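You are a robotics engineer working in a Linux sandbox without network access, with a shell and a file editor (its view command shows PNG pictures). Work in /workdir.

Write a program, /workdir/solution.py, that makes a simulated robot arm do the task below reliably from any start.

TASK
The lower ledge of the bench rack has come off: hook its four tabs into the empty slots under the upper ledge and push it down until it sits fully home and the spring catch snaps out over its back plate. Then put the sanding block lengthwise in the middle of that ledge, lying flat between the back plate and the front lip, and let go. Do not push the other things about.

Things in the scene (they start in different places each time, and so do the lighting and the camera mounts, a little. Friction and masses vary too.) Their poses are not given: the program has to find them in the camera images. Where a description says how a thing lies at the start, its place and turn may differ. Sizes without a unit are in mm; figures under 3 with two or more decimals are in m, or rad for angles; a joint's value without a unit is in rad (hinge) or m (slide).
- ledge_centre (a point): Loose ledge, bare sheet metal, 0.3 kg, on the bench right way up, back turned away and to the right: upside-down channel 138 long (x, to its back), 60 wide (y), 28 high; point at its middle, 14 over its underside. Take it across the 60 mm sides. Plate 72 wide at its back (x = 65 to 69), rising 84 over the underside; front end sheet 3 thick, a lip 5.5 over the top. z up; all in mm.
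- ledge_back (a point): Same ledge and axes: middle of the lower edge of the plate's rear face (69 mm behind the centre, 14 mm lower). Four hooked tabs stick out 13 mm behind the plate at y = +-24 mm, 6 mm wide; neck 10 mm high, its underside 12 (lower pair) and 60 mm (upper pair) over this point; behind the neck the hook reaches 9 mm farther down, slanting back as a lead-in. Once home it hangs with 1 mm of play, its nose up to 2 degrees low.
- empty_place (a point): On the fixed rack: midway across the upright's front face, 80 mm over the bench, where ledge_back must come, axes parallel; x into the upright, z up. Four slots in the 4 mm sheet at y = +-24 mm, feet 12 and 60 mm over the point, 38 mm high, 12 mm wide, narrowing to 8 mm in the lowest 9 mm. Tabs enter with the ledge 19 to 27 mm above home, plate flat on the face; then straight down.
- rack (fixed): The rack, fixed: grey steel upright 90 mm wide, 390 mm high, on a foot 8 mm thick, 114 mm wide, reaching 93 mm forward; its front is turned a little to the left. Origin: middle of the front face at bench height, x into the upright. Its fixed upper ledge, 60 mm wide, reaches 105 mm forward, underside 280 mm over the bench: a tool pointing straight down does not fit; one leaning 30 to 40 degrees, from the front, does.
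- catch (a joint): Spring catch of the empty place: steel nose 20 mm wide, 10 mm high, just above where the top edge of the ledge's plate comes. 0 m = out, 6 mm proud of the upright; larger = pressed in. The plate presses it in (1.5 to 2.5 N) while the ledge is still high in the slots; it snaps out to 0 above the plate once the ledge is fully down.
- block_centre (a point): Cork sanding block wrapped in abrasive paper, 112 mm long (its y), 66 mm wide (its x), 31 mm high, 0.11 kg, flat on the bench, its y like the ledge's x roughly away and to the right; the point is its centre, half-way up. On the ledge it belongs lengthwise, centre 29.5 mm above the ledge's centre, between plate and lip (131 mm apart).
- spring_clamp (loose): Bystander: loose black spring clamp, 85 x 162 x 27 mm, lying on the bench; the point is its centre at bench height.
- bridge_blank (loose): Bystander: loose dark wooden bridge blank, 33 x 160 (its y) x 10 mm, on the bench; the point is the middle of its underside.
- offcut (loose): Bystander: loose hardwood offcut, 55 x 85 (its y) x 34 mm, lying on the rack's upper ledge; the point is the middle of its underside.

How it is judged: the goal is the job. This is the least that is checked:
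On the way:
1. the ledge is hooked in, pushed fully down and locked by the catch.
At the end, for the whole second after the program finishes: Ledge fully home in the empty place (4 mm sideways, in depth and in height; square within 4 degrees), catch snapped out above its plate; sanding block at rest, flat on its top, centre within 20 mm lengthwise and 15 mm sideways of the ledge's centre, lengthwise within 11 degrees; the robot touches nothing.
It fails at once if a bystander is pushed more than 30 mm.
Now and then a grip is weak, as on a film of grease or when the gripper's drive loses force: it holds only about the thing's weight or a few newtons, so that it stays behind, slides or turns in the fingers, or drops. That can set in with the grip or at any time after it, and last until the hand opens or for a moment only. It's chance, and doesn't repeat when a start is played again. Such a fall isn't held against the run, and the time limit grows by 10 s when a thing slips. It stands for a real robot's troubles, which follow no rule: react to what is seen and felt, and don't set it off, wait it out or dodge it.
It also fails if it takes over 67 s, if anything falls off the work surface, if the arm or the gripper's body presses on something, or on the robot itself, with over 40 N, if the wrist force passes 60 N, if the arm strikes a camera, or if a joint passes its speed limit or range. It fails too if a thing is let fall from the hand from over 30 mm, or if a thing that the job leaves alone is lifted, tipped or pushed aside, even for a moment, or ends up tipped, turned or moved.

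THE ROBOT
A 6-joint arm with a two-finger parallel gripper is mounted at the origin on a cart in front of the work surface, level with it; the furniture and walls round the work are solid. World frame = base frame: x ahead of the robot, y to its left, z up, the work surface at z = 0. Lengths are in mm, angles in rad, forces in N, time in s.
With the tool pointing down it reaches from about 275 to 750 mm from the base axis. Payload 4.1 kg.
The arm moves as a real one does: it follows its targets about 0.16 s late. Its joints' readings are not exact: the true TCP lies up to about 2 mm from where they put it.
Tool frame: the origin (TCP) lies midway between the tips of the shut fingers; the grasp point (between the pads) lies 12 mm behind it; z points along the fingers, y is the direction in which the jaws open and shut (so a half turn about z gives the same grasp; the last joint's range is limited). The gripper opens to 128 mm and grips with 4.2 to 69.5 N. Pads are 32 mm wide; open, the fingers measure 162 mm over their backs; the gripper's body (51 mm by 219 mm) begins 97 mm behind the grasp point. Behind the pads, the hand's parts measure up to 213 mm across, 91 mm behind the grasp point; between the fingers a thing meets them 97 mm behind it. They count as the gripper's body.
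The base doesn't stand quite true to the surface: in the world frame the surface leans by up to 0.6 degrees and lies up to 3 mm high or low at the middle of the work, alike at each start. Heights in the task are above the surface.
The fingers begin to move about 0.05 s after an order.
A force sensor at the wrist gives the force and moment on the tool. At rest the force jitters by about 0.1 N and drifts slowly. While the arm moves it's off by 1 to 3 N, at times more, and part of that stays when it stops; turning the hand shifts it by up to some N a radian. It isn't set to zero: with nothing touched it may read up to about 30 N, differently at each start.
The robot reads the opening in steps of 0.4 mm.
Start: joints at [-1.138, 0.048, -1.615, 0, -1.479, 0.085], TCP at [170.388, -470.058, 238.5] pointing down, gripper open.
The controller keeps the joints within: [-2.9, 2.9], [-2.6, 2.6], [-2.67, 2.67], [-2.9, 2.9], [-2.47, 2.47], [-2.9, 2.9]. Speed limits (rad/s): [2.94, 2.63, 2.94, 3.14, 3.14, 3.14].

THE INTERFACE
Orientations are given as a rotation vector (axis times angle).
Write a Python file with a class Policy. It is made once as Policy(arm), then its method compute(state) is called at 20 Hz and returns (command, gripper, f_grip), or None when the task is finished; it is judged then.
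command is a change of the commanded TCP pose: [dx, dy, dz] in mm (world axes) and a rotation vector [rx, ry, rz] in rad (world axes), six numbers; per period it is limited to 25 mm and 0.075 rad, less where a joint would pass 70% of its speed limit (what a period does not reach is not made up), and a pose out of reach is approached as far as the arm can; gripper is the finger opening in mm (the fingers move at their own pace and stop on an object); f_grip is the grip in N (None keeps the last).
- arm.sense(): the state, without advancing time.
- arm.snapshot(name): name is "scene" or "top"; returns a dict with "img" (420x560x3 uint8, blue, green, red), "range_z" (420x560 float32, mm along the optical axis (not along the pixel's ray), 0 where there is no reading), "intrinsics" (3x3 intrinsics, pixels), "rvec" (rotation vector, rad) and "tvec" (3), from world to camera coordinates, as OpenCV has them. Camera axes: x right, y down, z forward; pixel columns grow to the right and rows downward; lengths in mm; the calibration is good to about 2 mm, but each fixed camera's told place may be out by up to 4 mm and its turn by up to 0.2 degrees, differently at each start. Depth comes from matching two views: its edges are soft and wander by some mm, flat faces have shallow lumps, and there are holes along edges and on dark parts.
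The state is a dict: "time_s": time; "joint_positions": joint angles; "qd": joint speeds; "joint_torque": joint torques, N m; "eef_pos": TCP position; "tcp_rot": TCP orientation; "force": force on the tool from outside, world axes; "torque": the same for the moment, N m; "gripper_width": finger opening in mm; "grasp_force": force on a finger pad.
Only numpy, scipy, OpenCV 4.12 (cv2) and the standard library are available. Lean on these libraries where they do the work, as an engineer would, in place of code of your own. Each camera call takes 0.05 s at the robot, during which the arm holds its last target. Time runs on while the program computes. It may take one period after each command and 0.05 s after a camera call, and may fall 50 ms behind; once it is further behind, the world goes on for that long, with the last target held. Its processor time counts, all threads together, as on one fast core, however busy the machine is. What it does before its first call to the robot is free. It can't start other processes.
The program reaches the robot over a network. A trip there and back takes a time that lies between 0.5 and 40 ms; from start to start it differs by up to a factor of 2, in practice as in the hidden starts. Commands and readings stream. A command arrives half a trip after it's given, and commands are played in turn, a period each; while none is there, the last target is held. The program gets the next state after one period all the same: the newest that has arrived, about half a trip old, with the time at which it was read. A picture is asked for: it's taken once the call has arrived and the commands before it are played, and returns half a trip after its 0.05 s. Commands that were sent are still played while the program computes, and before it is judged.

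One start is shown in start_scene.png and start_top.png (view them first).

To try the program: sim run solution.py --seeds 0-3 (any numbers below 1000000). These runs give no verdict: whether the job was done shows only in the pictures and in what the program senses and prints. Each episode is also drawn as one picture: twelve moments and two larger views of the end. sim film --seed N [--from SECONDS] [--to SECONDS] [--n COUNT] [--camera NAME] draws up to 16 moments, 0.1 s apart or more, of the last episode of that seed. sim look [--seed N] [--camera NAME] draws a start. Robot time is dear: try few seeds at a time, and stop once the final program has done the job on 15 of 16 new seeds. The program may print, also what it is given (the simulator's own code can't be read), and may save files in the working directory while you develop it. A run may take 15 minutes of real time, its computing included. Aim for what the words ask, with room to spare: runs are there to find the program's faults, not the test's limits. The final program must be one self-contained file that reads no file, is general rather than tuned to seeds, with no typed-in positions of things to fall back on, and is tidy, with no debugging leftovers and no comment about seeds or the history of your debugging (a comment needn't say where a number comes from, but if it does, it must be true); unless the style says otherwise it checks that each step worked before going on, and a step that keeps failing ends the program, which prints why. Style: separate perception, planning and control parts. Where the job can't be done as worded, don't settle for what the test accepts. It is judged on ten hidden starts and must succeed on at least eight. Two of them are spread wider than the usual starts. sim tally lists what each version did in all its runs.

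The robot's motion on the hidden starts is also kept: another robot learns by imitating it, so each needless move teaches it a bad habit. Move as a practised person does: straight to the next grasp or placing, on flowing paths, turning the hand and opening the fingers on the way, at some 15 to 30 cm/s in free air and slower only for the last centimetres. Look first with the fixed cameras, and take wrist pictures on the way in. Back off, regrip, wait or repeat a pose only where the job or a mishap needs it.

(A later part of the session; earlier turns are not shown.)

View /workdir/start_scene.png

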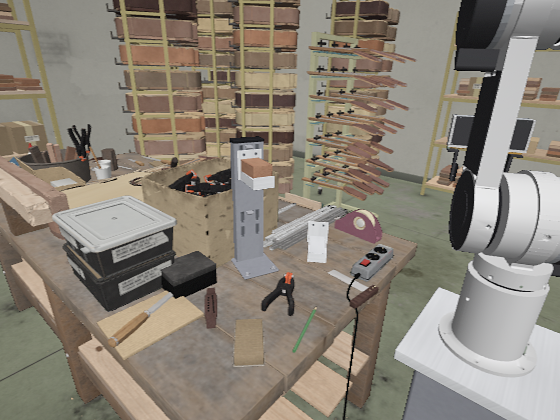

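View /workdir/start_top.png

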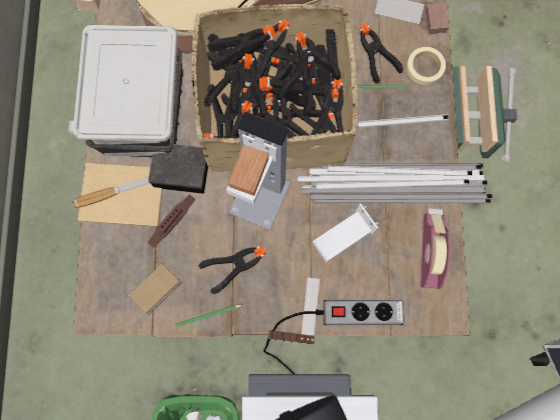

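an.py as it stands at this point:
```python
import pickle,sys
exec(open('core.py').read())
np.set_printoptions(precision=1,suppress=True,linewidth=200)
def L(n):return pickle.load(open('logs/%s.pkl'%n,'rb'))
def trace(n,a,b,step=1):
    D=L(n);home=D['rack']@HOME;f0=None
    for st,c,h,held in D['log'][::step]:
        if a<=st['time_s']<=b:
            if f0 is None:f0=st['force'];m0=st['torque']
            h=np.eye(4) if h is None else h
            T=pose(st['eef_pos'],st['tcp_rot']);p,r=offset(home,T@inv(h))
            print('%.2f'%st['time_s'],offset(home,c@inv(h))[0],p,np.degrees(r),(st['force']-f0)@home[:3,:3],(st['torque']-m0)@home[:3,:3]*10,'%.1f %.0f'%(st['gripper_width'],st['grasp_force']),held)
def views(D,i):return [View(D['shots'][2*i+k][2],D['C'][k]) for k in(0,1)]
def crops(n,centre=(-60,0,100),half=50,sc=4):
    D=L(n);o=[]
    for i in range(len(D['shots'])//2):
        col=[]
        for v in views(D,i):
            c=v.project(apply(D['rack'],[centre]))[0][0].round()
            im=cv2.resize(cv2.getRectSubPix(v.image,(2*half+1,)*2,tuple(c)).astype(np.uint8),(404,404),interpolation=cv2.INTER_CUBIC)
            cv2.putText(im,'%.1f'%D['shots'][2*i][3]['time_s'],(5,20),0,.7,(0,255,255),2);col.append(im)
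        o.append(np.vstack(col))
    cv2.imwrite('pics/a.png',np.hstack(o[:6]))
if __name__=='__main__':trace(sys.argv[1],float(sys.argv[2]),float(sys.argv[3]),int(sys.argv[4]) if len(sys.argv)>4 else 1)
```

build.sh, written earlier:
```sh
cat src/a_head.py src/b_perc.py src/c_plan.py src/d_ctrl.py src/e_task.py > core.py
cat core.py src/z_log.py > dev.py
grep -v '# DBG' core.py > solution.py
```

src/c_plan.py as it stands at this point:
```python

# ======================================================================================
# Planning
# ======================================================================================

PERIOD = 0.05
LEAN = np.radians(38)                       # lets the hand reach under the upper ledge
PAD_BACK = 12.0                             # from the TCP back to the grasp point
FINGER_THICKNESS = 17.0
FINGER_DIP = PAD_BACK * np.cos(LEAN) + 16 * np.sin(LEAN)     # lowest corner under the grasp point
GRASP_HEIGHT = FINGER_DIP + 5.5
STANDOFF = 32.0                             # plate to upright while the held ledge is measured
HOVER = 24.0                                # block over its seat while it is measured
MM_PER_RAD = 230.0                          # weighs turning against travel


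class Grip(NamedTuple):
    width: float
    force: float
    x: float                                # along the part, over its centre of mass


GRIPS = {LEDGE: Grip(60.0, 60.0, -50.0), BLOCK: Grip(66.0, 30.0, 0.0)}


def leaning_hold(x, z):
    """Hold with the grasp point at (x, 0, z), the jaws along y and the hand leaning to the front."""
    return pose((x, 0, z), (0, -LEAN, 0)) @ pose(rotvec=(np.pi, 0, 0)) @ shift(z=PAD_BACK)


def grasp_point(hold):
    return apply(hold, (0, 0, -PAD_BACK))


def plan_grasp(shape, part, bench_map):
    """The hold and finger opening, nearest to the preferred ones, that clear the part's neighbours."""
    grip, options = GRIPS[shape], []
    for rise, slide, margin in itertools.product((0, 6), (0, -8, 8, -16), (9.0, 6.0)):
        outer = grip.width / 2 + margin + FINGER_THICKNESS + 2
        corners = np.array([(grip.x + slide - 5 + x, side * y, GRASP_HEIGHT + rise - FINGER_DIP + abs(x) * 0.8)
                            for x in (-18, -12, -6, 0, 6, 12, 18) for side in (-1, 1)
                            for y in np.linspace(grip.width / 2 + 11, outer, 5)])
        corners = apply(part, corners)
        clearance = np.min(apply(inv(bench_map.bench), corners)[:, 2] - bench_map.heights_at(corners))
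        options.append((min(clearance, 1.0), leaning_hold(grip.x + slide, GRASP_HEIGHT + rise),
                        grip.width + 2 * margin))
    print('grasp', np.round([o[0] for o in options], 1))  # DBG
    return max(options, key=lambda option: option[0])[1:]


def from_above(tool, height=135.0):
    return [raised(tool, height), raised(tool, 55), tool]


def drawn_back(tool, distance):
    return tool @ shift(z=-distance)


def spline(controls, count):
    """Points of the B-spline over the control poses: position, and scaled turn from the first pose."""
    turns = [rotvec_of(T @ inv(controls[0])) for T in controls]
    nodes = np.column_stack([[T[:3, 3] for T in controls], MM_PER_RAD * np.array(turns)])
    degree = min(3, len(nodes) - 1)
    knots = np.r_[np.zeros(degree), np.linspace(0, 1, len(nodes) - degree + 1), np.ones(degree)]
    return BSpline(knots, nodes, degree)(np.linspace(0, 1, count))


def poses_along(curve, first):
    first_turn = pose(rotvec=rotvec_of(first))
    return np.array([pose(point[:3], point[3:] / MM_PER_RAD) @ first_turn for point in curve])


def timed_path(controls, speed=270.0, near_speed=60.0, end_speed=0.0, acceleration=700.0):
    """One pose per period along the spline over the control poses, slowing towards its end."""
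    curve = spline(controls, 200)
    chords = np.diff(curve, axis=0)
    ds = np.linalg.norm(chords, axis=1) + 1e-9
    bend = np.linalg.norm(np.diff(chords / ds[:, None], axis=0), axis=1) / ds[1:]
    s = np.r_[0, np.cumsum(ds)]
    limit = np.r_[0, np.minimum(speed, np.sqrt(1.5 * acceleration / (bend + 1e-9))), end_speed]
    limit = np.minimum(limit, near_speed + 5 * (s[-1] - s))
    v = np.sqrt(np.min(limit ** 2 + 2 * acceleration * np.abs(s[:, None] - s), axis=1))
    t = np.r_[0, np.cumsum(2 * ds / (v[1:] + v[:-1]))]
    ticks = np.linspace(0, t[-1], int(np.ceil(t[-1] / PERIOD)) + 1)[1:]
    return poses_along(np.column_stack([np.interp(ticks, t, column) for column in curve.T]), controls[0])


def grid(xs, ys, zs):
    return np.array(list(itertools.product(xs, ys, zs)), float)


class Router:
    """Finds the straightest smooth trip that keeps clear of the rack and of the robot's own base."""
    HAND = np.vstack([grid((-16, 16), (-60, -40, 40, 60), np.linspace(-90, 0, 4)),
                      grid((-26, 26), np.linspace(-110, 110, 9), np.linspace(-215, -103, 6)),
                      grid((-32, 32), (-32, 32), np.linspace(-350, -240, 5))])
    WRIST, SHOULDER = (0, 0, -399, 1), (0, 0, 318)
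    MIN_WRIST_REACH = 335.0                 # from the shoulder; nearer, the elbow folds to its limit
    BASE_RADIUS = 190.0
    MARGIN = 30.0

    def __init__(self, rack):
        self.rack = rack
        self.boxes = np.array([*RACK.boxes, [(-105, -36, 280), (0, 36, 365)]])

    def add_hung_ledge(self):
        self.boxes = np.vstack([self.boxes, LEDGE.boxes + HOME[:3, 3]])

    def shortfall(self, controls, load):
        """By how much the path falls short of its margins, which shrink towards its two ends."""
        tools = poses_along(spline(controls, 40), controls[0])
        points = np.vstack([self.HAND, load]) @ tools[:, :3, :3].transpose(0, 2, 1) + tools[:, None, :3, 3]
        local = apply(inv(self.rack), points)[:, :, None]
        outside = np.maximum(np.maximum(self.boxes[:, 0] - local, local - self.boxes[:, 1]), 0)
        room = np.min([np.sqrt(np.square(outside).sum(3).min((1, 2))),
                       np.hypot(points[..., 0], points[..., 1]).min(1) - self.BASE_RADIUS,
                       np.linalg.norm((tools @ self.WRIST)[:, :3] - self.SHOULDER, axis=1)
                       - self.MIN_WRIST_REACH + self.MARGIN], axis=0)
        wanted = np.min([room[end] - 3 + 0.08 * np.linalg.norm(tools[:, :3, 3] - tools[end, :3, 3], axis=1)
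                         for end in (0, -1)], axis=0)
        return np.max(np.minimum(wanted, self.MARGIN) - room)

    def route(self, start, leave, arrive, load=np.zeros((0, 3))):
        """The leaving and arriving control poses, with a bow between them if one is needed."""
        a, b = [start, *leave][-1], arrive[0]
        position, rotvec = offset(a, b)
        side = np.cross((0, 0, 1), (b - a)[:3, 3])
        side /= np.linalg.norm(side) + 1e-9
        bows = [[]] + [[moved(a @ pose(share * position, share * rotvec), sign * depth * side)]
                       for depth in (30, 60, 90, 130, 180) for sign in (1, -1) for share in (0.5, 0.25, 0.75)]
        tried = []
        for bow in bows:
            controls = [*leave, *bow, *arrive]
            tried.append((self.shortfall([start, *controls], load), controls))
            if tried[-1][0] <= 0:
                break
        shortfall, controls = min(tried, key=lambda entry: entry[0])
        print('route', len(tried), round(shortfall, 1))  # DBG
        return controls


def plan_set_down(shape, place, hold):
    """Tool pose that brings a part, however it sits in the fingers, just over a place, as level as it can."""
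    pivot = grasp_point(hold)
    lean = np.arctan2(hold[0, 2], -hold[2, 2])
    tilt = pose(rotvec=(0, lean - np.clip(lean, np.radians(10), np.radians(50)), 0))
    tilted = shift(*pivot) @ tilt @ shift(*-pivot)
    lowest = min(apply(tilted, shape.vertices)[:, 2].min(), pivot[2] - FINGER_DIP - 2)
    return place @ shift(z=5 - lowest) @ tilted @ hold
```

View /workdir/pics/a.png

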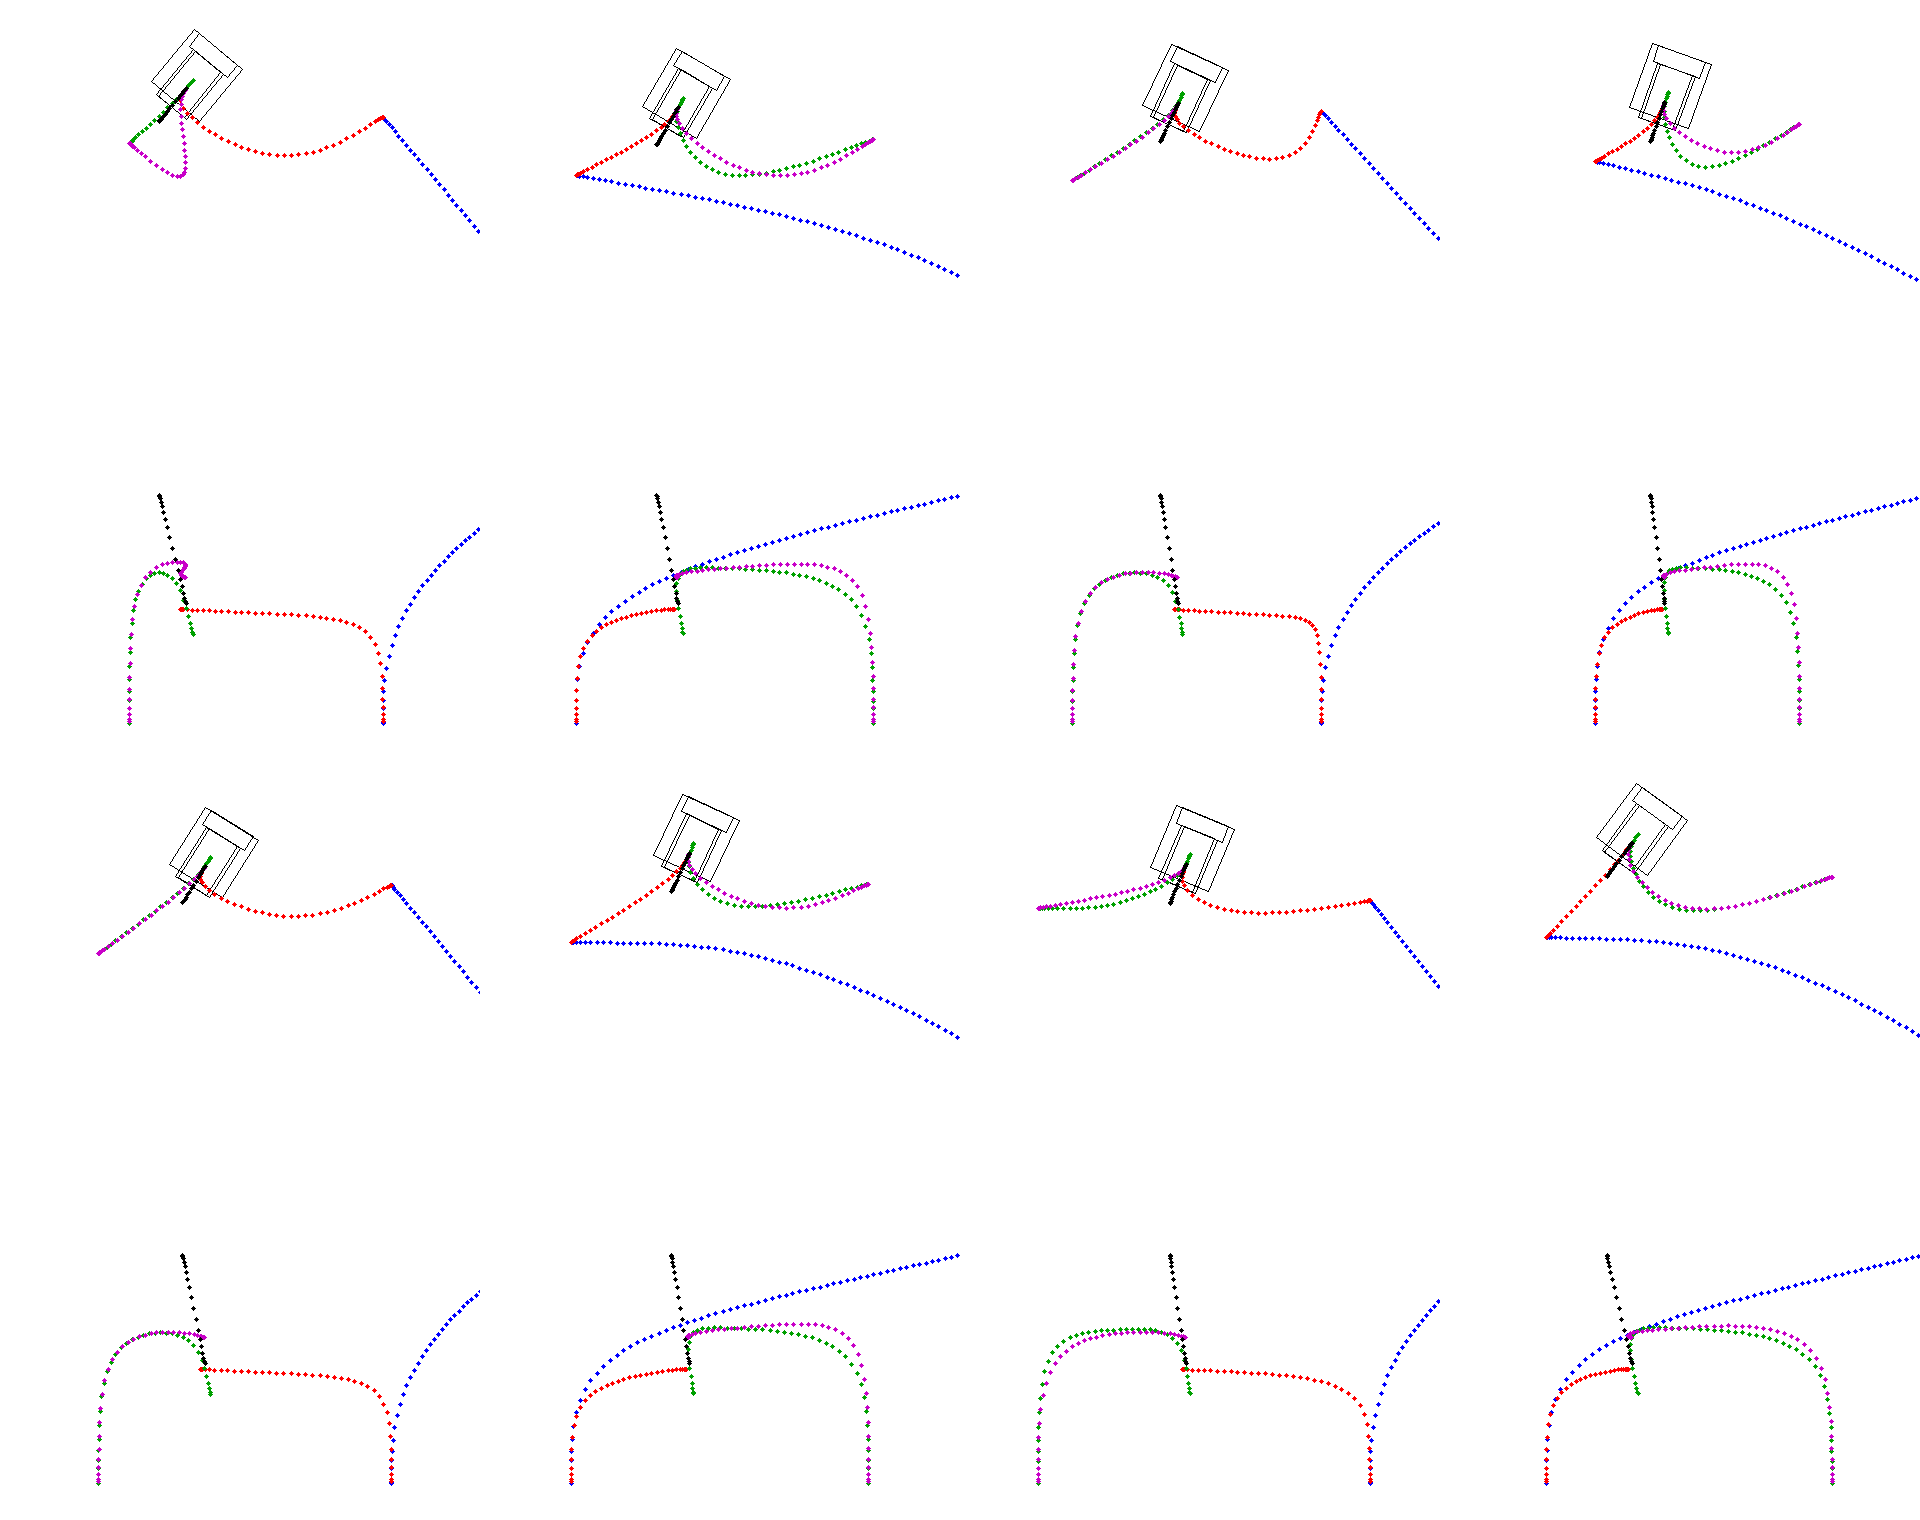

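```bash
cd /workdir; python3 - <<'E'
s=open('src/c_plan.py').read()
s=s.replace("""        self.boxes = np.array([*RACK.boxes, [(-105, -36, 280), (0, 36, 365)]])
""","""        self.boxes = np.array([*RACK.boxes, [(-105, -36, 280), (0, 36, 365)]])
        self.leeway = np.zeros(len(self.boxes))
""").replace("""LEDGE.boxes + HOME[:3, 3]])
""","""LEDGE.boxes + HOME[:3, 3]])
        self.leeway = np.r_[self.leeway, np.full(len(LEDGE.boxes), 15.0)]     # the work is right over it
""").replace("np.sqrt(np.square(outside).sum(3).min((1, 2))),","(np.sqrt(np.square(outside).sum(3).min(1)) + self.leeway).min(1),")
a=s.index("        bows = [[]]");b=s.index("        print('route'")
s=s[:a]+'''        side *= np.sign(-side @ self.rack[:3, 0]) or 1
        bows = [(0, [])] + [(depth, [moved(a @ pose(share * position, share * rotvec), depth * direction)])
                            for depth in (30, 60, 90, 130, 180) for share in (0.5, 0.25, 0.75)
                            for direction in (side, -self.rack[:3, 0], -side)]
        tried = []
        for depth, bow in bows:
            controls = [*leave, *bow, *arrive]
            shortfall = self.shortfall([start, *controls], load)
            tried.append((shortfall + 0.02 * depth, controls))
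            if shortfall < 2:
                break
        shortfall, controls = min(tried, key=lambda entry: entry[0])
'''+s[b:]
open('src/c_plan.py','w').write(s)
E
sh build.sh; python3 t11.py | cut -c1-200 | awk -F'|' '{print substr($1,1,20),substr($2,1,18),substr($3,1,18),substr($4,1,18)}'
cat > src/x2.py <<'E'

def push_home(self, zero):
    robot=self.robot;R=self.rack[:3,:3];side=R[:,1]
    at=lambda x,y,z:self.home@shift(x,y,z)@self.hold
    F=lambda:((robot.force-zero)@R).round(1)
    x=self.ledge_error()[0]-.2;w=[]
    for sg in(1,-1):
        yield from robot.move([at(x-.5,0,23.5)]);yield from robot.wait(.2)
        z0=robot.force
        yield from robot.probe(sg*side,(0,8),(4,4),z0,3);w.append(self.ledge_error()[1])
    c=np.mean(w);print('walls',np.round(w,2),'centre %.2f'%c)
    for dy in(1.6,-1.6,2.5,-2.5,0):
        yield from robot.move([at(x,c+dy,12)],speed=25);yield from robot.wait(.2)
        t=yield from robot.probe(-self.up,(0,9 if dy else 17),(7,7),zero,8)
        print(dy,t,(self.ledge_error()-(0,c,0)).round(1),F())
        if dy:yield from robot.move([at(x,c+dy*.7,11)],speed=25)
    yield from robot.release(80)
    self.ledge=self.find_hung_ledge(self.look())
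Task.push_home=push_home
E
cat dev.py src/x2.py > exp.py; sim run exp.py --seeds 0-5 | grep -v "grasp \[\|^    {"
```

```text
0  -69 t2.7 c0.01 q3  B-3 t2.3 c0.11 q3   -1 t1.6 c0.01 q3  B2 t1.7 c0.02 q3 
1 B2 t4.0 c0.09 q3 -   -3 t1.7 c0.00 q3  B0 t2.6 c0.12 q3   B2 t2.5 c0.15 q3 
0  -8 t2.8 c0.00 q3   B1 t2.1 c0.10 q3    -0 t1.9 c0.01 q3   -3 t1.7 c0.01 q3
1 B-4 t3.8 c0.03 q3    -3 t1.5 c0.00 q3  B2 t2.1 c0.09 q3   B1 t2.1 c0.12 q3 
0  -27 t2.6 c0.00 q3  B-3 t2.1 c0.08 q3   -0 t1.9 c0.01 q3   -3 t1.7 c0.01 q3
1 B-12 t4.2 c0.07 q3   -3 t1.7 c0.00 q3  B0 t2.4 c0.09 q3   B0 t2.2 c0.11 q3 
0  -25 t2.5 c0.00 q3  B-3 t2.1 c0.05 q3   1 t2.1 c0.01 q3    -3 t2.0 c0.01 q3
1 B-19 t4.0 c0.08 q3   -3 t1.5 c0.00 q3  B0 t2.7 c0.15 q3   B1 t2.5 c0.20 q3 
0  -51 t2.8 c0.00 q3  B1 t1.9 c0.06 q3    -0 t2.0 c0.01 q3   -3 t1.9 c0.01 q3
1 B-3 t3.8 c0.02 q3    -2 t1.1 c0.00 q3  B0 t2.6 c0.12 q3   B-0 t2.4 c0.16 q3
0  -41 t2.6 c0.00 q3  B-3 t2.1 c0.04 q3   -1 t2.0 c0.01 q3   -3 t1.8 c0.01 q3
1 B-10 t4.1 c0.03 q3   -3 t1.4 c0.00 q3  B0 t2.5 c0.12 q3   B-3 t2.4 c0.15 q3
0  -80 t2.6 c0.00 q3  B-3 t2.2 c0.07 q3   -1 t1.9 c0.01 q3   -3 t1.8 c0.01 q3
1 B-7 t4.2 c0.05 q3    -3 t1.6 c0.00 q3  B0 t2.5 c0.12 q3   B-3 t2.4 c0.17 q3
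0  -11 t2.8 c0.00 q3  B-3 t2.0 c0.11 q3   -0 t1.8 c0.01 q3   -3 t1.6 c0.01 q3
1 B-3 t4.0 c0.04 q3    -3 t1.8 c0.00 q3  B0 t2.7 c0.12 q3   B-3 t2.5 c0.16 q3
0  -57 t2.7 c0.00 q3  B-3 t2.3 c0.11 q3   -0 t1.9 c0.01 q3   -3 t1.7 c0.01 q3
1 B0 t3.9 c0.05 q3 -   -3 t1.8 c0.01 q3  B0 t2.2 c0.10 q3   B-3 t2.1 c0.10 q3
0  -12 t2.8 c0.00 q3  B-3 t1.9 c0.01 q3   -0 t1.8 c0.01 q3   -3 t1.6 c0.01 q3
1 B-1 t3.9 c0.06 q3    -3 t1.7 c0.01 q3  B2 t2.4 c0.16 q3   B0 t2.3 c0.21 q3 
0  -57 t2.7 c0.00 q3  B-3 t2.1 c0.08 q3   -1 t1.7 c0.01 q3  B1 t1.7 c0.01 q3 
1 B-2 t4.0 c0.05 q3    -3 t1.8 c0.00 q3  B0 t2.5 c0.07 q3   B-3 t2.4 c0.15 q3
0  -12 t2.8 c0.00 q3  B-2 t2.1 c0.12 q3   0 t2.0 c0.01 q3    -3 t1.9 c0.01 q3
1 B-6 t4.2 c0.07 q3    -3 t1.7 c0.00 q3  B1 t2.5 c0.12 q3   B-3 t2.4 c0.19 q3
seed 0: ran (36.57 s, 1.08 s of it while the program computed)
  peaks (forces smoothed over 0.04 s; joint_speed as a share of its limit): {'wrist_N': 20.83, 'joint_speed': 0.38}
  printed:
    route 46 3.4
    route 1 -3.0
    locate ledge (321, 17) [1.468 0.607 0.658] [-0.001 -0.013 -0.   ]
    hold ledge [1.1 0.7] [ 1.   0.4 -0.7]
    enter True [-0.9  0.2 23.4]
    walls [ 2.31 -3.59] centre -0.64
    1.6 True [-1.   1.6  4.1] [-14.7  -3.4  10.8]
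    -1.6 True [-1.  -1.5  3.9] [-10.8  -1.7   8.2]
    2.5 False [-1.1  1.8  4.5] [-7.3 -2.9  4.4]
    -2.5 True [-1.  -1.9  4.1] [-10.7   0.3  10.2]
    0 True [-1.   0.2 -1.7] [-15.7  -3.7  13.3]
    hung (337, 5) [-0.1 -0.2 -0.3] [-0.5 -1.8  0.5]
    route 29 4.3
    route 35 2.8
    locate block (271, 25) [-0.139  0.518  1.047] [-0.001  0.004  0.   ]
    hold block [1.  0.2] [0.9 0.1 1. ]
    lay True [0.2 0.6 0.5]
    hung (428, 100) [-3.5 -1.7 23.5] [-1.6  2.1 -0.8]
    catch 193.6 194.66667
    final (264, 142) [  8.    9.3 -22.2] [16.9 -2.7 -1.6]
    32.0 s: the block does not lie flat in the middle of the ledge
    search block (260, 147) [ 529.407 -313.861    7.586] [-1.117 -0.346 -0.703]
    route 29 4.1
    search block (145, 178) [ 530.349 -322.647   27.342] [-0.217  0.504  0.589]
    Stopped: the block is not lying right way up anywhere in view
    log bb83 [array([528., 250.]), array([ 499., -149.])]
seed 1: ran (34.25 s, 0.72 s of it while the program computed)
  peaks (forces smoothed over 0.04 s; joint_speed as a share of its limit): {'wrist_N': 28.49, 'joint_speed': 0.35}
  printed:
    route 1 -56.4
    route 20 -1.2
    locate ledge (299, 8) [1.067 4.057 0.237] [-0.001 -0.001  0.001]
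    hold ledge [1.  0.1] [ 1.9  3.4 -0.5]
    enter True [ 0.4  0.1 23.3]
    walls [ 1.19 -4.81] centre -1.81
    1.6 False [0.3 1.5 3.4] [-8.4 -0.5  6.1]
    -1.6 False [ 0.3 -1.7  3.3] [-7.6 -0.5  5.4]
    2.5 True [0.2 1.7 3.3] [-12.5  -3.8   9.2]
    -2.5 False [ 0.3 -2.   3.5] [-5.7  2.6  4.3]
    0 True [ 0.3  0.2 -2.6] [-21.7  -2.   16.3]
    hung (283, 9) [ 0.4 -1.4 -1.2] [-0.9 -1.6  0.2]
      1.   1. ]
    route 1 -0.9
    route 1 -2.7
    locate block (226, 26) [2.405 4.544 2.714] [-0.    -0.011 -0.001]
    hold block [3.4 0.6] [1.6 5.  2.6]
    lay True [1.6 0.3 7. ]
    hung (357, 110) [-1.7 -1.2 32.2] [-1.  -3.4 -0.4]
    catch None 180.2
    final (175, 68) [  3.3   6.7 -15. ] [36.9  2.7  0.8]
    29.9 s: the block does not lie flat in the middle of the ledge
    search block (144, 170) [ 531.846 -310.873   20.371] [-0.439  0.197 -0.002]
    route 11 -6.8
    search block (111, 116) [ 521.598 -310.328   15.109] [-0.279  0.063 -0.096]
    Stopped: the block is not lying right way up anywhere in view
    log 13fb [array([ 579., -153.]), array([446., 301.])]
seed 2: stopped at 19.03 s: the force at the wrist passed 60 N (19.03 s, 0.71 s of it while the program computed)
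  peaks (forces smoothed over 0.04 s; joint_speed as a share of its limit): {'wrist_N': 61.05, 'joint_speed': 0.7}
  printed:
      1.   1. ]
    route 22 3.6
    route 1 -3.0
    locate ledge (265, 15) [4.184 4.947 1.317] [-0.    -0.011 -0.002]
    hold ledge [4.  0.6] [3.8 5.5 0.5]
    enter True [-0.2  0.  23.4]
    walls [ 2.86 -2.96] centre -0.05
    1.6 True [-0.5  1.6  4.4] [-21.1  -4.4  15.3]
    14.4 s: the hand ran into something
    route 1 -3.0
    14.7 s: the hand ran into something
    search ledge (208, 51) [ 664.923 -292.823   -3.402] [0.103 0.18  1.56 ]
     -15.2 -15.2  -9.2  -9.2]
    route 14 3.0
seed 3: ran (35.28 s, 0.94 s of it while the program computed)
  peaks (forces smoothed over 0.04 s; joint_speed as a share of its limit): {'wrist_N': 28.96, 'joint_speed': 0.37}
  printed:
      1.   1. ]
    route 31 0.0
    route 1 -3.0
    locate ledge (301, 19) [1.558 1.352 2.55 ] [-0.    -0.012 -0.   ]
    hold ledge [2.4 0.7] [1.2 1.2 1.5]
    enter True [-0.1  0.1 23.2]
    walls [ 1.15 -4.74] centre -1.80
    1.6 True [-0.4  1.7  4.9] [-18.   -3.6  13.9]
    -1.6 True [-0.4 -1.5  4.7] [-15.5  -1.8  10.1]
    2.5 True [-0.4  1.8  4.9] [-19.2  -5.3  14.4]
    -2.5 True [-0.3 -1.8  4.9] [-18.3   0.2  13.5]
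    0 True [-0.3  0.3 -0.8] [-23.7  -4.   17.8]
    hung (315, 6) [-0.6 -1.5 -2.2] [-0.7 -0.7  0.1]
    route 29 2.8
    route 29 0.9
    locate block (272, 22) [-0.79   1.888 -0.449] [0.    0.023 0.   ]
    hold block [0.5 1.3] [ 0.2  1.8 -0. ]
    lay True [0.4 0.7 1.7]
    hung (397, 94) [-1.5 -3.5 28. ] [ 0.9  0.2 -2. ]
    catch None 193.2
    final (263, 118) [ 14.7   0.6 -26.6] [12.9  1.9  1. ]
    30.9 s: the block does not lie flat in the middle of the ledge
    search block (179, 201) [ 524.018 -315.529   20.661] [-0.897  0.063 -0.18 ]
    route 20 3.3
    search block (141, 145) [ 520.891 -315.448   27.128] [-0.301  0.268 -0.081]
    Stopped: the block is not lying right way up anywhere in view
    log e5f0 [array([443., 364.]), array([542., -82.])]
seed 4: ran (34.42 s, 0.66 s of it while the program computed)
  peaks (forces smoothed over 0.04 s; joint_speed as a share of its limit): {'wrist_N': 27.3, 'joint_speed': 0.37}
  printed:
    route 1 -47.9
    route 20 -1.2
    locate ledge (295, 18) [0.166 2.19  1.102] [-0.    -0.014  0.   ]
    hold ledge [0.5 0.8] [ 0.5  1.5 -0.6]
    enter True [-0.6  0.  23.4]
    walls [ 2.08 -3.84] centre -0.88
    1.6 True [-0.8  1.6  3.8] [-15.2  -3.1  10.7]
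    -1.6 True [-0.8 -1.6  3.8] [-14.6  -2.4   9.7]
    2.5 False [-0.9  1.9  4.1] [-12.3  -4.4   7.7]
    -2.5 True [-0.7 -1.9  3.9] [-14.6   0.1   9.8]
    0 True [-0.7  0.3 -2. ] [-22.5  -4.4  15. ]
    hung (291, 8) [ 0.2  0.5 -1. ] [-0.3 -1.5  0.9]
      1.   1. ]
    route 1 -1.4
    route 1 -3.0
    locate block (222, 21) [1.591 2.723 1.415] [-0.    0.03 -0.  ]
    hold block [2.9 1.7] [2.2 2.7 1.5]
    lay True [0.4 0.7 1.2]
    hung (350, 67) [-1.2  0.9 31.5] [-0.1 -1.8  0.2]
    catch None 187.15555
    final (117, 148) [  0.8   2.4 -17.8] [22.6 10.2  0.8]
    30.1 s: the block does not lie flat in the middle of the ledge
    search block (158, 162) [ 514.32  -312.155   32.988] [-0.416  0.283 -0.106]
    route 11 0.1
    search block (169, 189) [ 528.614 -313.796   28.58 ] [-0.379  0.368 -0.111]
    Stopped: the block is not lying right way up anywhere in view
    log 55bf [array([ 537., -156.]), array([426., 410.])]
seed 5: ran (35.75 s, 0.95 s of it while the program computed)
  peaks (forces smoothed over 0.04 s; joint_speed as a share of its limit): {'wrist_N': 21.83, 'joint_speed': 0.37}
  printed:
    route 4 1.7
    route 1 -3.0
    locate ledge (313, 17) [2.102 2.922 1.723] [-0.    -0.007 -0.002]
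    hold ledge [2.4 0.4] [2.3 3.1 1. ]
    enter True [-0.5  0.1 23.3]
    walls [ 1.5  -4.26] centre -1.38
    1.6 True [-0.8  2.   4.9] [-12.9  -5.4  10.4]
    -1.6 True [-0.8 -1.4  4.7] [-15.6  -1.1   9.5]
    2.5 True [-0.7  1.8  4.9] [-18.7  -4.1  12.1]
    -2.5 True [-0.7 -1.7  5.1] [-13.6   0.1   8.6]
    0 True [-0.7  0.1 -0.6] [-16.8  -2.1  11.3]
    hung (324, 6) [-0.6 -2.4 -1.2] [-0.4 -1.3 -0.8]
    route 29 2.8
    route 38 0.6
    locate block (265, 21) [2.728 3.841 0.507] [ 0.     0.027 -0.001]
    hold block [3.5 1.6] [4.  4.4 1.2]
    lay True [0.2 0.5 1.3]
    hung (406, 92) [-1.  -3.  29.8] [-0.1 -1.2 -0.8]
    catch None 197.44444
    final (230, 133) [  1.7   6.9 -18.1] [38.4 -2.7  3.3]
    31.3 s: the block does not lie flat in the middle of the ledge
    search block (223, 183) [ 519.858 -315.606   27.635] [-1.158  0.047 -0.224]
    route 20 -5.8
    search block (155, 172) [ 522.994 -313.59    18.551] [-0.718  0.018 -0.126]
    Stopped: the block is not lying right way up anywhere in view
    log 3b30 [array([523., 228.]), array([ 524., -141.])]
seed 0 drawn, picture: /workdir/pics/film_24_0.png
seed 1 drawn, picture: /workdir/pics/film_24_1.png
seed 2 drawn, picture: /workdir/pics/film_24_2.png
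seed 3 drawn, picture: /workdir/pics/film_24_3.png
seed 4 drawn, picture: /workdir/pics/film_24_4.png
seed 5 drawn, picture: /workdir/pics/film_24_5.png
6 run
```

```bash
cd /workdir; mkdir -p gt; cp logs/*.pkl gt/; ls gt; cat > t13.py <<'E'
import an
from an import *
GT={'bb83':(-.64,-1.7),'13fb':(-1.81,-2.6),'e5f0':(-1.8,-.8),'55bf':(-.88,-2.),'3b30':(-1.38,-.6)}
DD={n:pickle.load(open('gt/%s.pkl'%n,'rb')) for n in GT}
def rackshape(far=0,foot=True,nose=True,tops=False,left=False):
    marks=[[(far if y in(18,-30) else 0,y,f+11),(far if y in(18,-30) else 0,y,f+36)] for y in(18,30,-18,-30) for f in(92,140)]
    if tops:marks+=mirrored([[(0,18.9,f+38),(0,29.1,f+38)] for f in(92,140)])
    c=mirrored([[(0, 45, 40), (0, 45, 270)]])+[[(-93, -52, 0), (-93, 52, 0)], [(-105, -26, 280), (-105, 26, 280)]]
    if nose:c+=mirrored([[(-105, 30, 283), (-105, 30, 310)]])
    if foot:c+=mirrored([[(-88, 57, z), (10, 57, z)] for z in (0, 8)])
    return Shape('r',RACK.boxes,marks,c,[((0, -34, 22), (0, 34, 80), (-1, 0, 0)), ((0, -34, 190), (0, 34, 260), (-1, 0, 0)),((-105, -20, 290), (-105, 20, 303), (-1, 0, 0))])
def ev(name,rs,rv,lv,spread=HELD_FIRM,rsp=ON_BENCH,ls=LEDGE):
    E=[]
    for n,(cy,cz) in GT.items():
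        D=DD[n];hold=[l[2] for l in D['log'] if l[3]=='ledge'][-1];truth=D['rack']@HOME@shift(0,cy,cz)@hold
        V0=views(D,0);V1=views(D,1);st=D['shots'][3][3];tool=pose(st['eef_pos'],st['tcp_rot'])
        rack=fit([V0[i] for i in rv],rs,D['rack'],rsp,(2,2,1.5,1.5)).pose
        h0=[l[2] for l in D['log'] if l[3]=='ledge'][0]
        part=fit([V1[i] for i in lv],ls,tool@inv(h0),spread).pose
        p,r=offset(rack@HOME,truth@inv(tool)@part@shift(x=2));E.append([p[1],p[2],np.degrees(offset(D['rack'],rack)[1][2])])
    E=np.array(E);print('%-22s'%name,'y',E[:,0].round(1),'%.2f %.2f'%(E[:,0].mean(),E[:,0].std()),' z',E[:,1].round(1),'%.2f %.2f'%(E[:,1].mean(),E[:,1].std()),E[:,2].round(1))
if __name__=='__main__':
  ev('base',RACK,(0,1),(1,));ev('scene',RACK,(1,),(1,));ev('both',RACK,(0,1),(0,1));ev('top',RACK,(0,),(0,))
  ev('far',rackshape(4),(0,1),(1,));ev('far scene',rackshape(4),(1,),(1,));ev('far both',rackshape(4),(0,1),(0,1));ev('far nofoot',rackshape(4,False),(1,),(1,));ev('far nofoot nonose',rackshape(4,False,False),(1,),(1,))
  ev('far tops z',rackshape(4,tops=True),(1,),(1,),rsp=(10,10,2,1e-3,1e-3,.1))
  ev('far scene stiff',rackshape(4),(1,),(1,),spread=(5,5,5,1e-4,1e-4,1e-4));ev('far scene yaw',rackshape(4),(1,),(1,),spread=(5,5,5,1e-4,1e-4,4e-3))
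  ev('far both yaw',rackshape(4),(0,1),(0,1),spread=(5,5,5,1e-4,1e-2,1e-2))
E
python3 t13.py; python3 an.py 13fb 27 28.8;  python3 -c "
from an import *
crops('13fb')"
```

View /workdir/pics/a.png

```text
13fb.pkl
3b30.pkl
55bf.pkl
bb83.pkl
e5f0.pkl
base                   y [-0.7 -1.7 -1.8 -0.9 -1.4] -1.29 0.45  z [-1.7 -2.6 -0.8 -2.  -0.6] -1.54 0.75 [-0.  -0.2  0.   0.   0. ]
scene                  y [-0.5 -1.8 -1.9 -0.7 -1.5] -1.26 0.57  z [-1.7 -2.6 -0.8 -2.  -0.6] -1.54 0.75 [ 0.4  0.   0.1 -0.2 -0.3]
both                   y [-0.4 -1.1 -1.6 -0.2 -1.5] -0.97 0.57  z [-1.3 -1.9 -0.5 -1.4 -0.3] -1.10 0.58 [-0.  -0.2  0.   0.   0. ]
top                    y [-1.7 -1.7 -2.6 -0.4 -1.6] -1.57 0.70  z [ 1.4 -1.4  3.  -0.5  2.9] 1.08 1.77 [0.4 0.5 0.5 0.9 0. ]
far                    y [-0.6 -1.7 -1.9 -0.5 -1.3] -1.19 0.56  z [-1.7 -2.6 -0.8 -2.  -0.6] -1.54 0.75 [-0.1 -0.2  0.1 -0.2 -0. ]
far scene              y [-0.4 -1.7 -1.9 -0.2 -1.5] -1.13 0.70  z [-1.7 -2.6 -0.8 -2.  -0.6] -1.54 0.75 [ 0.3 -0.1  0.1 -0.5 -0.3]
far both               y [-0.3 -1.1 -1.7  0.2 -1.4] -0.87 0.71  z [-1.3 -1.9 -0.5 -1.4 -0.3] -1.10 0.58 [-0.1 -0.2  0.1 -0.2 -0. ]
far nofoot             y [-0.3 -1.5 -1.6 -0.1 -1.2] -0.96 0.62  z [-1.7 -2.6 -0.8 -2.  -0.6] -1.54 0.75 [ 0.3 -0.   0.2 -0.4  0.1]
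far nofoot nonose      y [-0.3 -1.3 -1.6 -0.2 -1.1] -0.92 0.55  z [-1.7 -2.6 -0.8 -2.  -0.6] -1.54 0.75 [ 0.8  0.9  0.3 -1.3  0.7]
far tops z             y [-0.3 -1.5 -1.7 -0.1 -1.3] -1.00 0.64  z [-0.5 -1.8  0.3 -1.6  1.3] -0.46 1.15 [ 0.3  0.1  0.1 -0.4 -0.1]
far scene stiff        y [-0.4 -1.7 -1.8 -0.1 -1.5] -1.11 0.71  z [-1.7 -2.5 -0.9 -2.  -0.7] -1.57 0.70 [ 0.3 -0.1  0.1 -0.5 -0.3]
far scene yaw          y [-0.6 -1.6 -2.1 -0.4 -1.8] -1.31 0.68  z [-1.7 -2.5 -0.9 -2.1 -0.7] -1.58 0.69 [ 0.3 -0.1  0.1 -0.5 -0.3]
far both yaw           y [-0.5 -0.7 -1.9  0.3 -2.2] -1.00 0.93  z [-0.7 -1.8 -0.  -0.6 -0.2] -0.65 0.63 [-0.1 -0.2  0.1 -0.2 -0. ]
27.01 [-149.6   12.    53.8] [-191.1   25.8   52.5] [  0.   -0.5 -20.7] [0. 0. 0.] [0. 0. 0.] 63.6 30 block
27.06 [-139.6    9.6   53.8] [-181.9   22.8   54.3] [ -0.   -0.6 -18.5] [-1.3  0.8 -0.6] [-0.3  0.3 -0.1] 63.6 30 block
27.11 [-129.4    7.3   53.5] [-172.5   19.9   55.5] [ -0.1  -0.8 -16.3] [-0.7 -1.5 -0.6] [-0.7  0.4 -0.2] 63.6 30 block
27.16 [-118.9    5.    53. ] [-163.    17.2   56.3] [ -0.2  -0.9 -14.2] [ 0.3  0.2 -0.4] [-1.   0.5 -0.3] 63.6 30 block
27.21 [-109.     3.1   52.3] [-153.3   14.6   56.8] [ -0.2  -1.  -12. ] [ 0.3  0.1 -0.6] [-1.4  0.7 -0.4] 63.6 30 block
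27.26 [-100.2    1.7   51.6] [-143.3   12.1   57. ] [-0.3 -1.1 -9.9] [-0.4 -0.6 -0.1] [-1.8  0.8 -0.4] 63.6 30 block
27.31 [-92.6   0.6  50.8] [-133.2    9.6   57. ] [-0.3 -1.2 -7.9] [-0.2 -0.8 -0.3] [-2.1  0.9 -0.4] 63.6 30 block
27.36 [-86.1  -0.2  50.2] [-123.1    7.    56.7] [-0.4 -1.3 -6. ] [-0.3 -1.1 -1.7] [-2.5  0.8 -0.5] 63.6 30 block
27.41 [-80.9  -0.6  49.6] [-113.4    4.4   56.4] [-0.4 -1.4 -4.4] [ 0.4 -0.4 -0.7] [-2.9  0.6 -0.7] 63.6 30 block
27.46 [-76.9  -0.8  49.2] [-104.4    2.    55.9] [-0.4 -1.5 -3.1] [-0.6 -0.8 -2.6] [-3.3  0.7 -0.8] 63.6 30 block
27.51 [-74.5  -0.8  48.9] [-96.3   0.2  55.5] [-0.5 -1.6 -2.1] [ 0.8 -1.2 -0.2] [-3.5  0.6 -0.9] 63.6 30 block
27.56 [-73.5  -0.8  48.8] [-89.3  -1.   55. ] [-0.5 -1.6 -1.4] [ 1.3 -0.8 -1.2] [-3.5  0.6 -0.8] 63.6 30 block
27.61 [-73.5  -0.8  48.8] [-83.4  -1.6  54.5] [-0.5 -1.7 -0.9] [ 0.7  0.  -0.5] [-3.8  0.4 -0.9] 63.6 30 block
27.66 [-73.5  -0.8  48.8] [-78.9  -1.7  53.8] [-0.5 -1.7 -0.6] [ 1.1 -1.1 -1.5] [-3.6  0.3 -0.8] 63.6 30 block
27.71 [-73.5  -0.8  48.8] [-75.9  -1.5  52.8] [-0.6 -1.7 -0.3] [ 0.8 -0.3 -0.8] [-3.5  0.3 -0.8] 63.6 30 block
27.76 [-71.9   4.   50.6] [-72.9   3.9  54.1] [-0.7 -1.7 -0.2] [ 0.3 -0.6 -1.3] [-3.5  0.5 -0.7] 63.6 30 block
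27.93 [-71.6   3.2  48.3] [-72.5   4.9  51.4] [-0.9 -1.6  0.2] [ 0.  -0.  -1.1] [-3.4  0.5 -0.7] 64.0 9 block
27.98 [-71.2   1.9  44.5] [-72.5   5.1  51.5] [-0.9 -1.6  0.2] [ 0.   0.1 -1.2] [-3.3  0.9 -0.5] 63.6 30 block
28.03 [-70.8   0.7  40.2] [-72.5   5.3  51.4] [-0.9 -1.6  0.3] [-0.1  0.2 -0.9] [-3.3  0.9 -0.6] 63.6 30 block
28.08 [-70.5  -0.1  36.8] [-72.3   5.4  51. ] [-0.8 -1.6  0.3] [ 0.1  0.2 -0.8] [-3.3  1.  -0.5] 63.6 30 block
28.13 [-70.2  -0.6  34.1] [-71.8   5.3  49.8] [-0.7 -1.7  0.3] [ 0.2  0.8 -0.2] [-3.1  0.6 -0.4] 63.6 30 block
28.18 [-70.1  -0.9  31.9] [-71.3   4.5  47.3] [-0.7 -1.7  0.3] [-0.5  0.2 -0.4] [-3.1  0.6 -0.3] 63.6 30 block
28.23 [-70.   -1.   30.2] [-70.9   2.9  43.7] [-0.7 -1.7  0.3] [ 0.5 -0.2 -0.9] [-3.3  0.8 -0.6] 63.6 30 block
28.28 [-70.   -1.1  28.8] [-70.8   0.8  39.4] [-0.8 -1.6  0.2] [ 0.5 -1.1 -1.2] [-3.5  1.2 -0.8] 63.6 30 block
28.33 [-69.9  -1.2  27.9] [-70.8  -0.9  35.3] [-1.  -1.6  0.2] [-0.1 -0.8  0.9] [-2.6 -3.2 -0.5] 63.6 30 block
28.38 [-69.9  -1.2  27.4] [-70.4  -1.7  32.6] [-1.1 -1.6  0.2] [-3.9 -2.6 15. ] [ -0.1 -18.9  -1.5] 63.6 30 block
28.43 [-69.9  -1.2  31.6] [-69.3  -1.4  31.9] [-1.1 -1.8  0.2] [-4.6 -2.9 24.4] [ -1.5 -29.2  -3.3] 63.6 30 block
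28.48 [-69.9  -1.2  31.6] [-68.4  -0.8  31.9] [-1.  -1.9  0.3] [-4.8 -3.1 28.2] [ -4.  -33.1  -4.7] 63.6 30 None
28.53 [-69.9  -1.2  31.6] [-68.   -0.4  31.9] [-1.  -1.9  0.3] [-5.1 -2.8 28.9] [ -4.1 -33.7  -4.5] 63.6 30 None
28.58 [-69.9  -1.2  31.6] [-68.6  -0.7  31.1] [-1.  -1.8  0.3] [-0.2 -1.7 -1.8] [-4.4  0.9 -1.4] 66.2 0 None
28.63 [-69.9  -1.2  31.6] [-69.5  -1.1  30.2] [-1.  -1.6  0.2] [-0.4 -1.5 -1.4] [-4.2  0.3 -1.3] 73.6 0 None
28.68 [-70.5  -1.2  32.3] [-69.8  -1.3  30.1] [-1.  -1.6  0.2] [-0.4 -0.3 -0.8] [-3.6 -0.3 -0.8] 81.4 0 None
28.73 [-72.2  -1.1  34.3] [-69.9  -1.4  30.3] [-1.  -1.6  0.2] [-0.3 -0.3 -0.4] [-3.4 -0.5 -0.7] 84.4 0 None
28.78 [-74.9  -1.1  37.7] [-69.9  -1.6  30.6] [-1.  -1.6  0.2] [ 0.2 -0.  -0.1] [-3.4 -0.6 -0.7] 85.5 0 None
```

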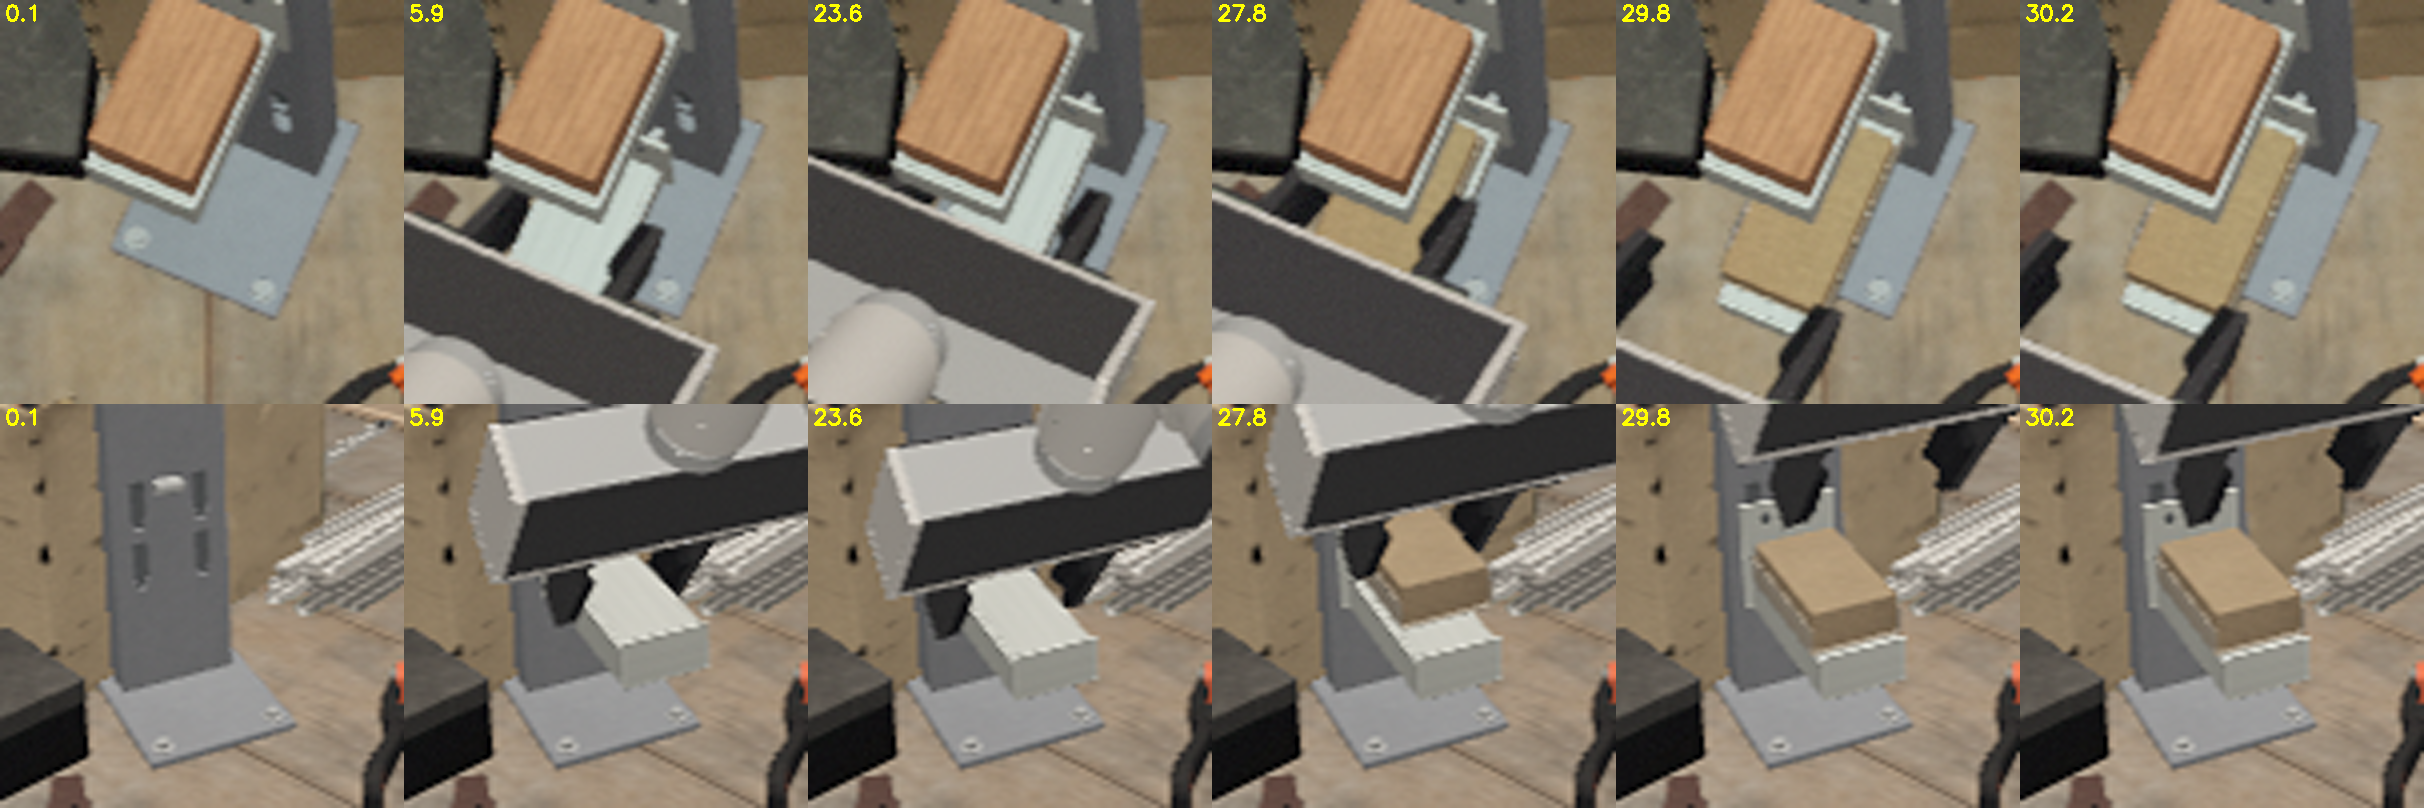

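```bash
cd /workdir; cat > t14.py <<'E'
from t13 import *
def slots(far,catch=False,sides=False):
    marks=[[(far if y in(18,-30) else 0,y,f+11),(far if y in(18,-30) else 0,y,f+36.1)] for y in(18,30,-18,-30) for f in(92,140)]
    if catch:marks+=mirrored([[(-3,10,168),(-3,10,178.1)]])
    return Shape('r',[[(4,-45,0),(30,45,390)]],marks,[],[((0, -34, 22), (0, 34, 80), (-1, 0, 0)), ((0, -34, 190), (0, 34, 260), (-1, 0, 0))])
for far in(0,4):
  for c in(0,1):
    for lv in((1,),(0,1)):ev('slots %d %d %s'%(far,c,lv),slots(far,c),(1,),lv,rsp=(3,3,.01,1e-5,1e-5,1e-5))
for n,D in DD.items():
    print(n,[(round(l[0]['time_s'],2),round(l[0]['grasp_force']),round(l[0]['gripper_width'],1)) for l in D['log'] if l[3] and l[0]['grasp_force']<.85*GRIPS[LEDGE if l[3]=='ledge' else BLOCK].force],{round(l[0]['gripper_width'],1) for l in D['log'] if l[3]})
E
python3 t14.py
```

```text
slots 0 0 (1,)         y [-0.5 -1.4 -0.9 -0.9 -0.9] -0.91 0.30  z [-1.7 -2.6 -0.8 -2.  -0.6] -1.54 0.75 [ 0.  0. -0. -0. -0.]
slots 0 0 (0, 1)       y [-0.2 -0.8 -0.8 -0.1 -1. ] -0.59 0.32  z [-1.3 -1.9 -0.5 -1.4 -0.3] -1.10 0.58 [ 0.  0. -0. -0. -0.]
slots 0 1 (1,)         y [-0.5 -1.4 -1.  -1.  -0.9] -0.97 0.29  z [-1.7 -2.6 -0.8 -2.  -0.6] -1.54 0.75 [ 0.  0. -0. -0. -0.]
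slots 0 1 (0, 1)       y [-0.3 -0.8 -0.8 -0.2 -1. ] -0.64 0.31  z [-1.3 -1.9 -0.5 -1.4 -0.3] -1.10 0.58 [ 0.  0. -0. -0. -0.]
slots 4 0 (1,)         y [-0.3 -0.7 -0.5 -0.3 -0.4] -0.43 0.17  z [-1.7 -2.6 -0.8 -2.  -0.6] -1.54 0.75 [ 0.  0. -0. -0. -0.]
slots 4 0 (0, 1)       y [-0.1 -0.1 -0.4  0.5 -0.5] -0.11 0.32  z [-1.3 -1.9 -0.5 -1.4 -0.3] -1.10 0.58 [ 0.  0. -0. -0. -0.]
slots 4 1 (1,)         y [-0.4 -0.8 -0.6 -0.4 -0.4] -0.52 0.17  z [-1.7 -2.6 -0.8 -2.  -0.6] -1.54 0.75 [ 0.  0. -0. -0. -0.]
slots 4 1 (0, 1)       y [-0.1 -0.2 -0.4  0.4 -0.5] -0.19 0.31  z [-1.3 -1.9 -0.5 -1.4 -0.3] -1.10 0.58 [ 0.  0. -0. -0. -0.]
bb83 [] {64.0, 59.6}
13fb [(27.93, 9, 64.0)] {64.0, 59.6, 63.6}
e5f0 [] {64.0, 59.6}
55bf [] {64.0, 59.6}
3b30 [(26.27, 19, 64.0), (26.32, 18, 64.0), (26.38, 18, 64.0), (26.43, 18, 64.0), (26.48, 18, 64.0), (26.52, 18, 64.0), (26.57, 18, 64.0), (26.62, 18, 64.0), (26.68, 18, 64.0), (26.73, 18, 64.0), (26.77, 18, 64.0), (26.82, 18, 64.0), (26.88, 18, 64.0), (26.93, 18, 64.0), (26.98, 18, 64.0), (27.02, 18, 64.0), (27.07, 18, 64.0), (27.12, 18, 64.0), (27.18, 18, 64.0), (27.23, 18, 64.0), (27.27, 18, 64.0), (27.32, 18, 64.0), (27.38, 18, 64.0), (27.43, 18, 64.0), (27.48, 18, 64.0), (27.52, 18, 64.0), (27.57, 18, 64.0), (27.62, 18, 64.0), (27.68, 18, 64.0), (27.73, 18, 64.0), (27.77, 18, 64.0), (27.82, 18, 64.0), (27.88, 18, 64.0), (27.93, 18, 64.0), (27.98, 18, 64.0), (28.02, 18, 64.0), (28.07, 18, 64.0), (28.12, 18, 64.0), (28.18, 18, 64.0), (28.23, 18, 64.0), (28.27, 18, 64.0), (28.32, 18, 64.0), (28.38, 18, 64.0), (28.43, 18, 64.0), (28.48, 18, 64.0), (28.52, 18, 64.0), (28.57, 18, 64.0), (28.62, 18, 64.0), (28.68, 18, 64.0), (28.73, 18, 64.0), (28.77, 18, 64.0), (28.82, 18, 64.0), (28.88, 18, 64.0), (29.06, 18, 64.0), (29.11, 18, 64.0), (29.16, 18, 64.0), (29.21, 18, 64.0), (29.26, 18, 64.0), (29.31, 18, 64.0), (29.36, 18, 64.0), (29.41, 18, 64.0), (29.46, 18, 64.0), (29.51, 18, 64.0), (29.56, 18, 64.0), (29.61, 18, 64.0), (29.66, 18, 64.0), (29.71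, 18, 64.0), (29.76, 18, 64.0), (29.81, 18, 64.0), (29.86, 18, 64.0), (29.91, 18, 64.0)] {64.0, 59.6}
```

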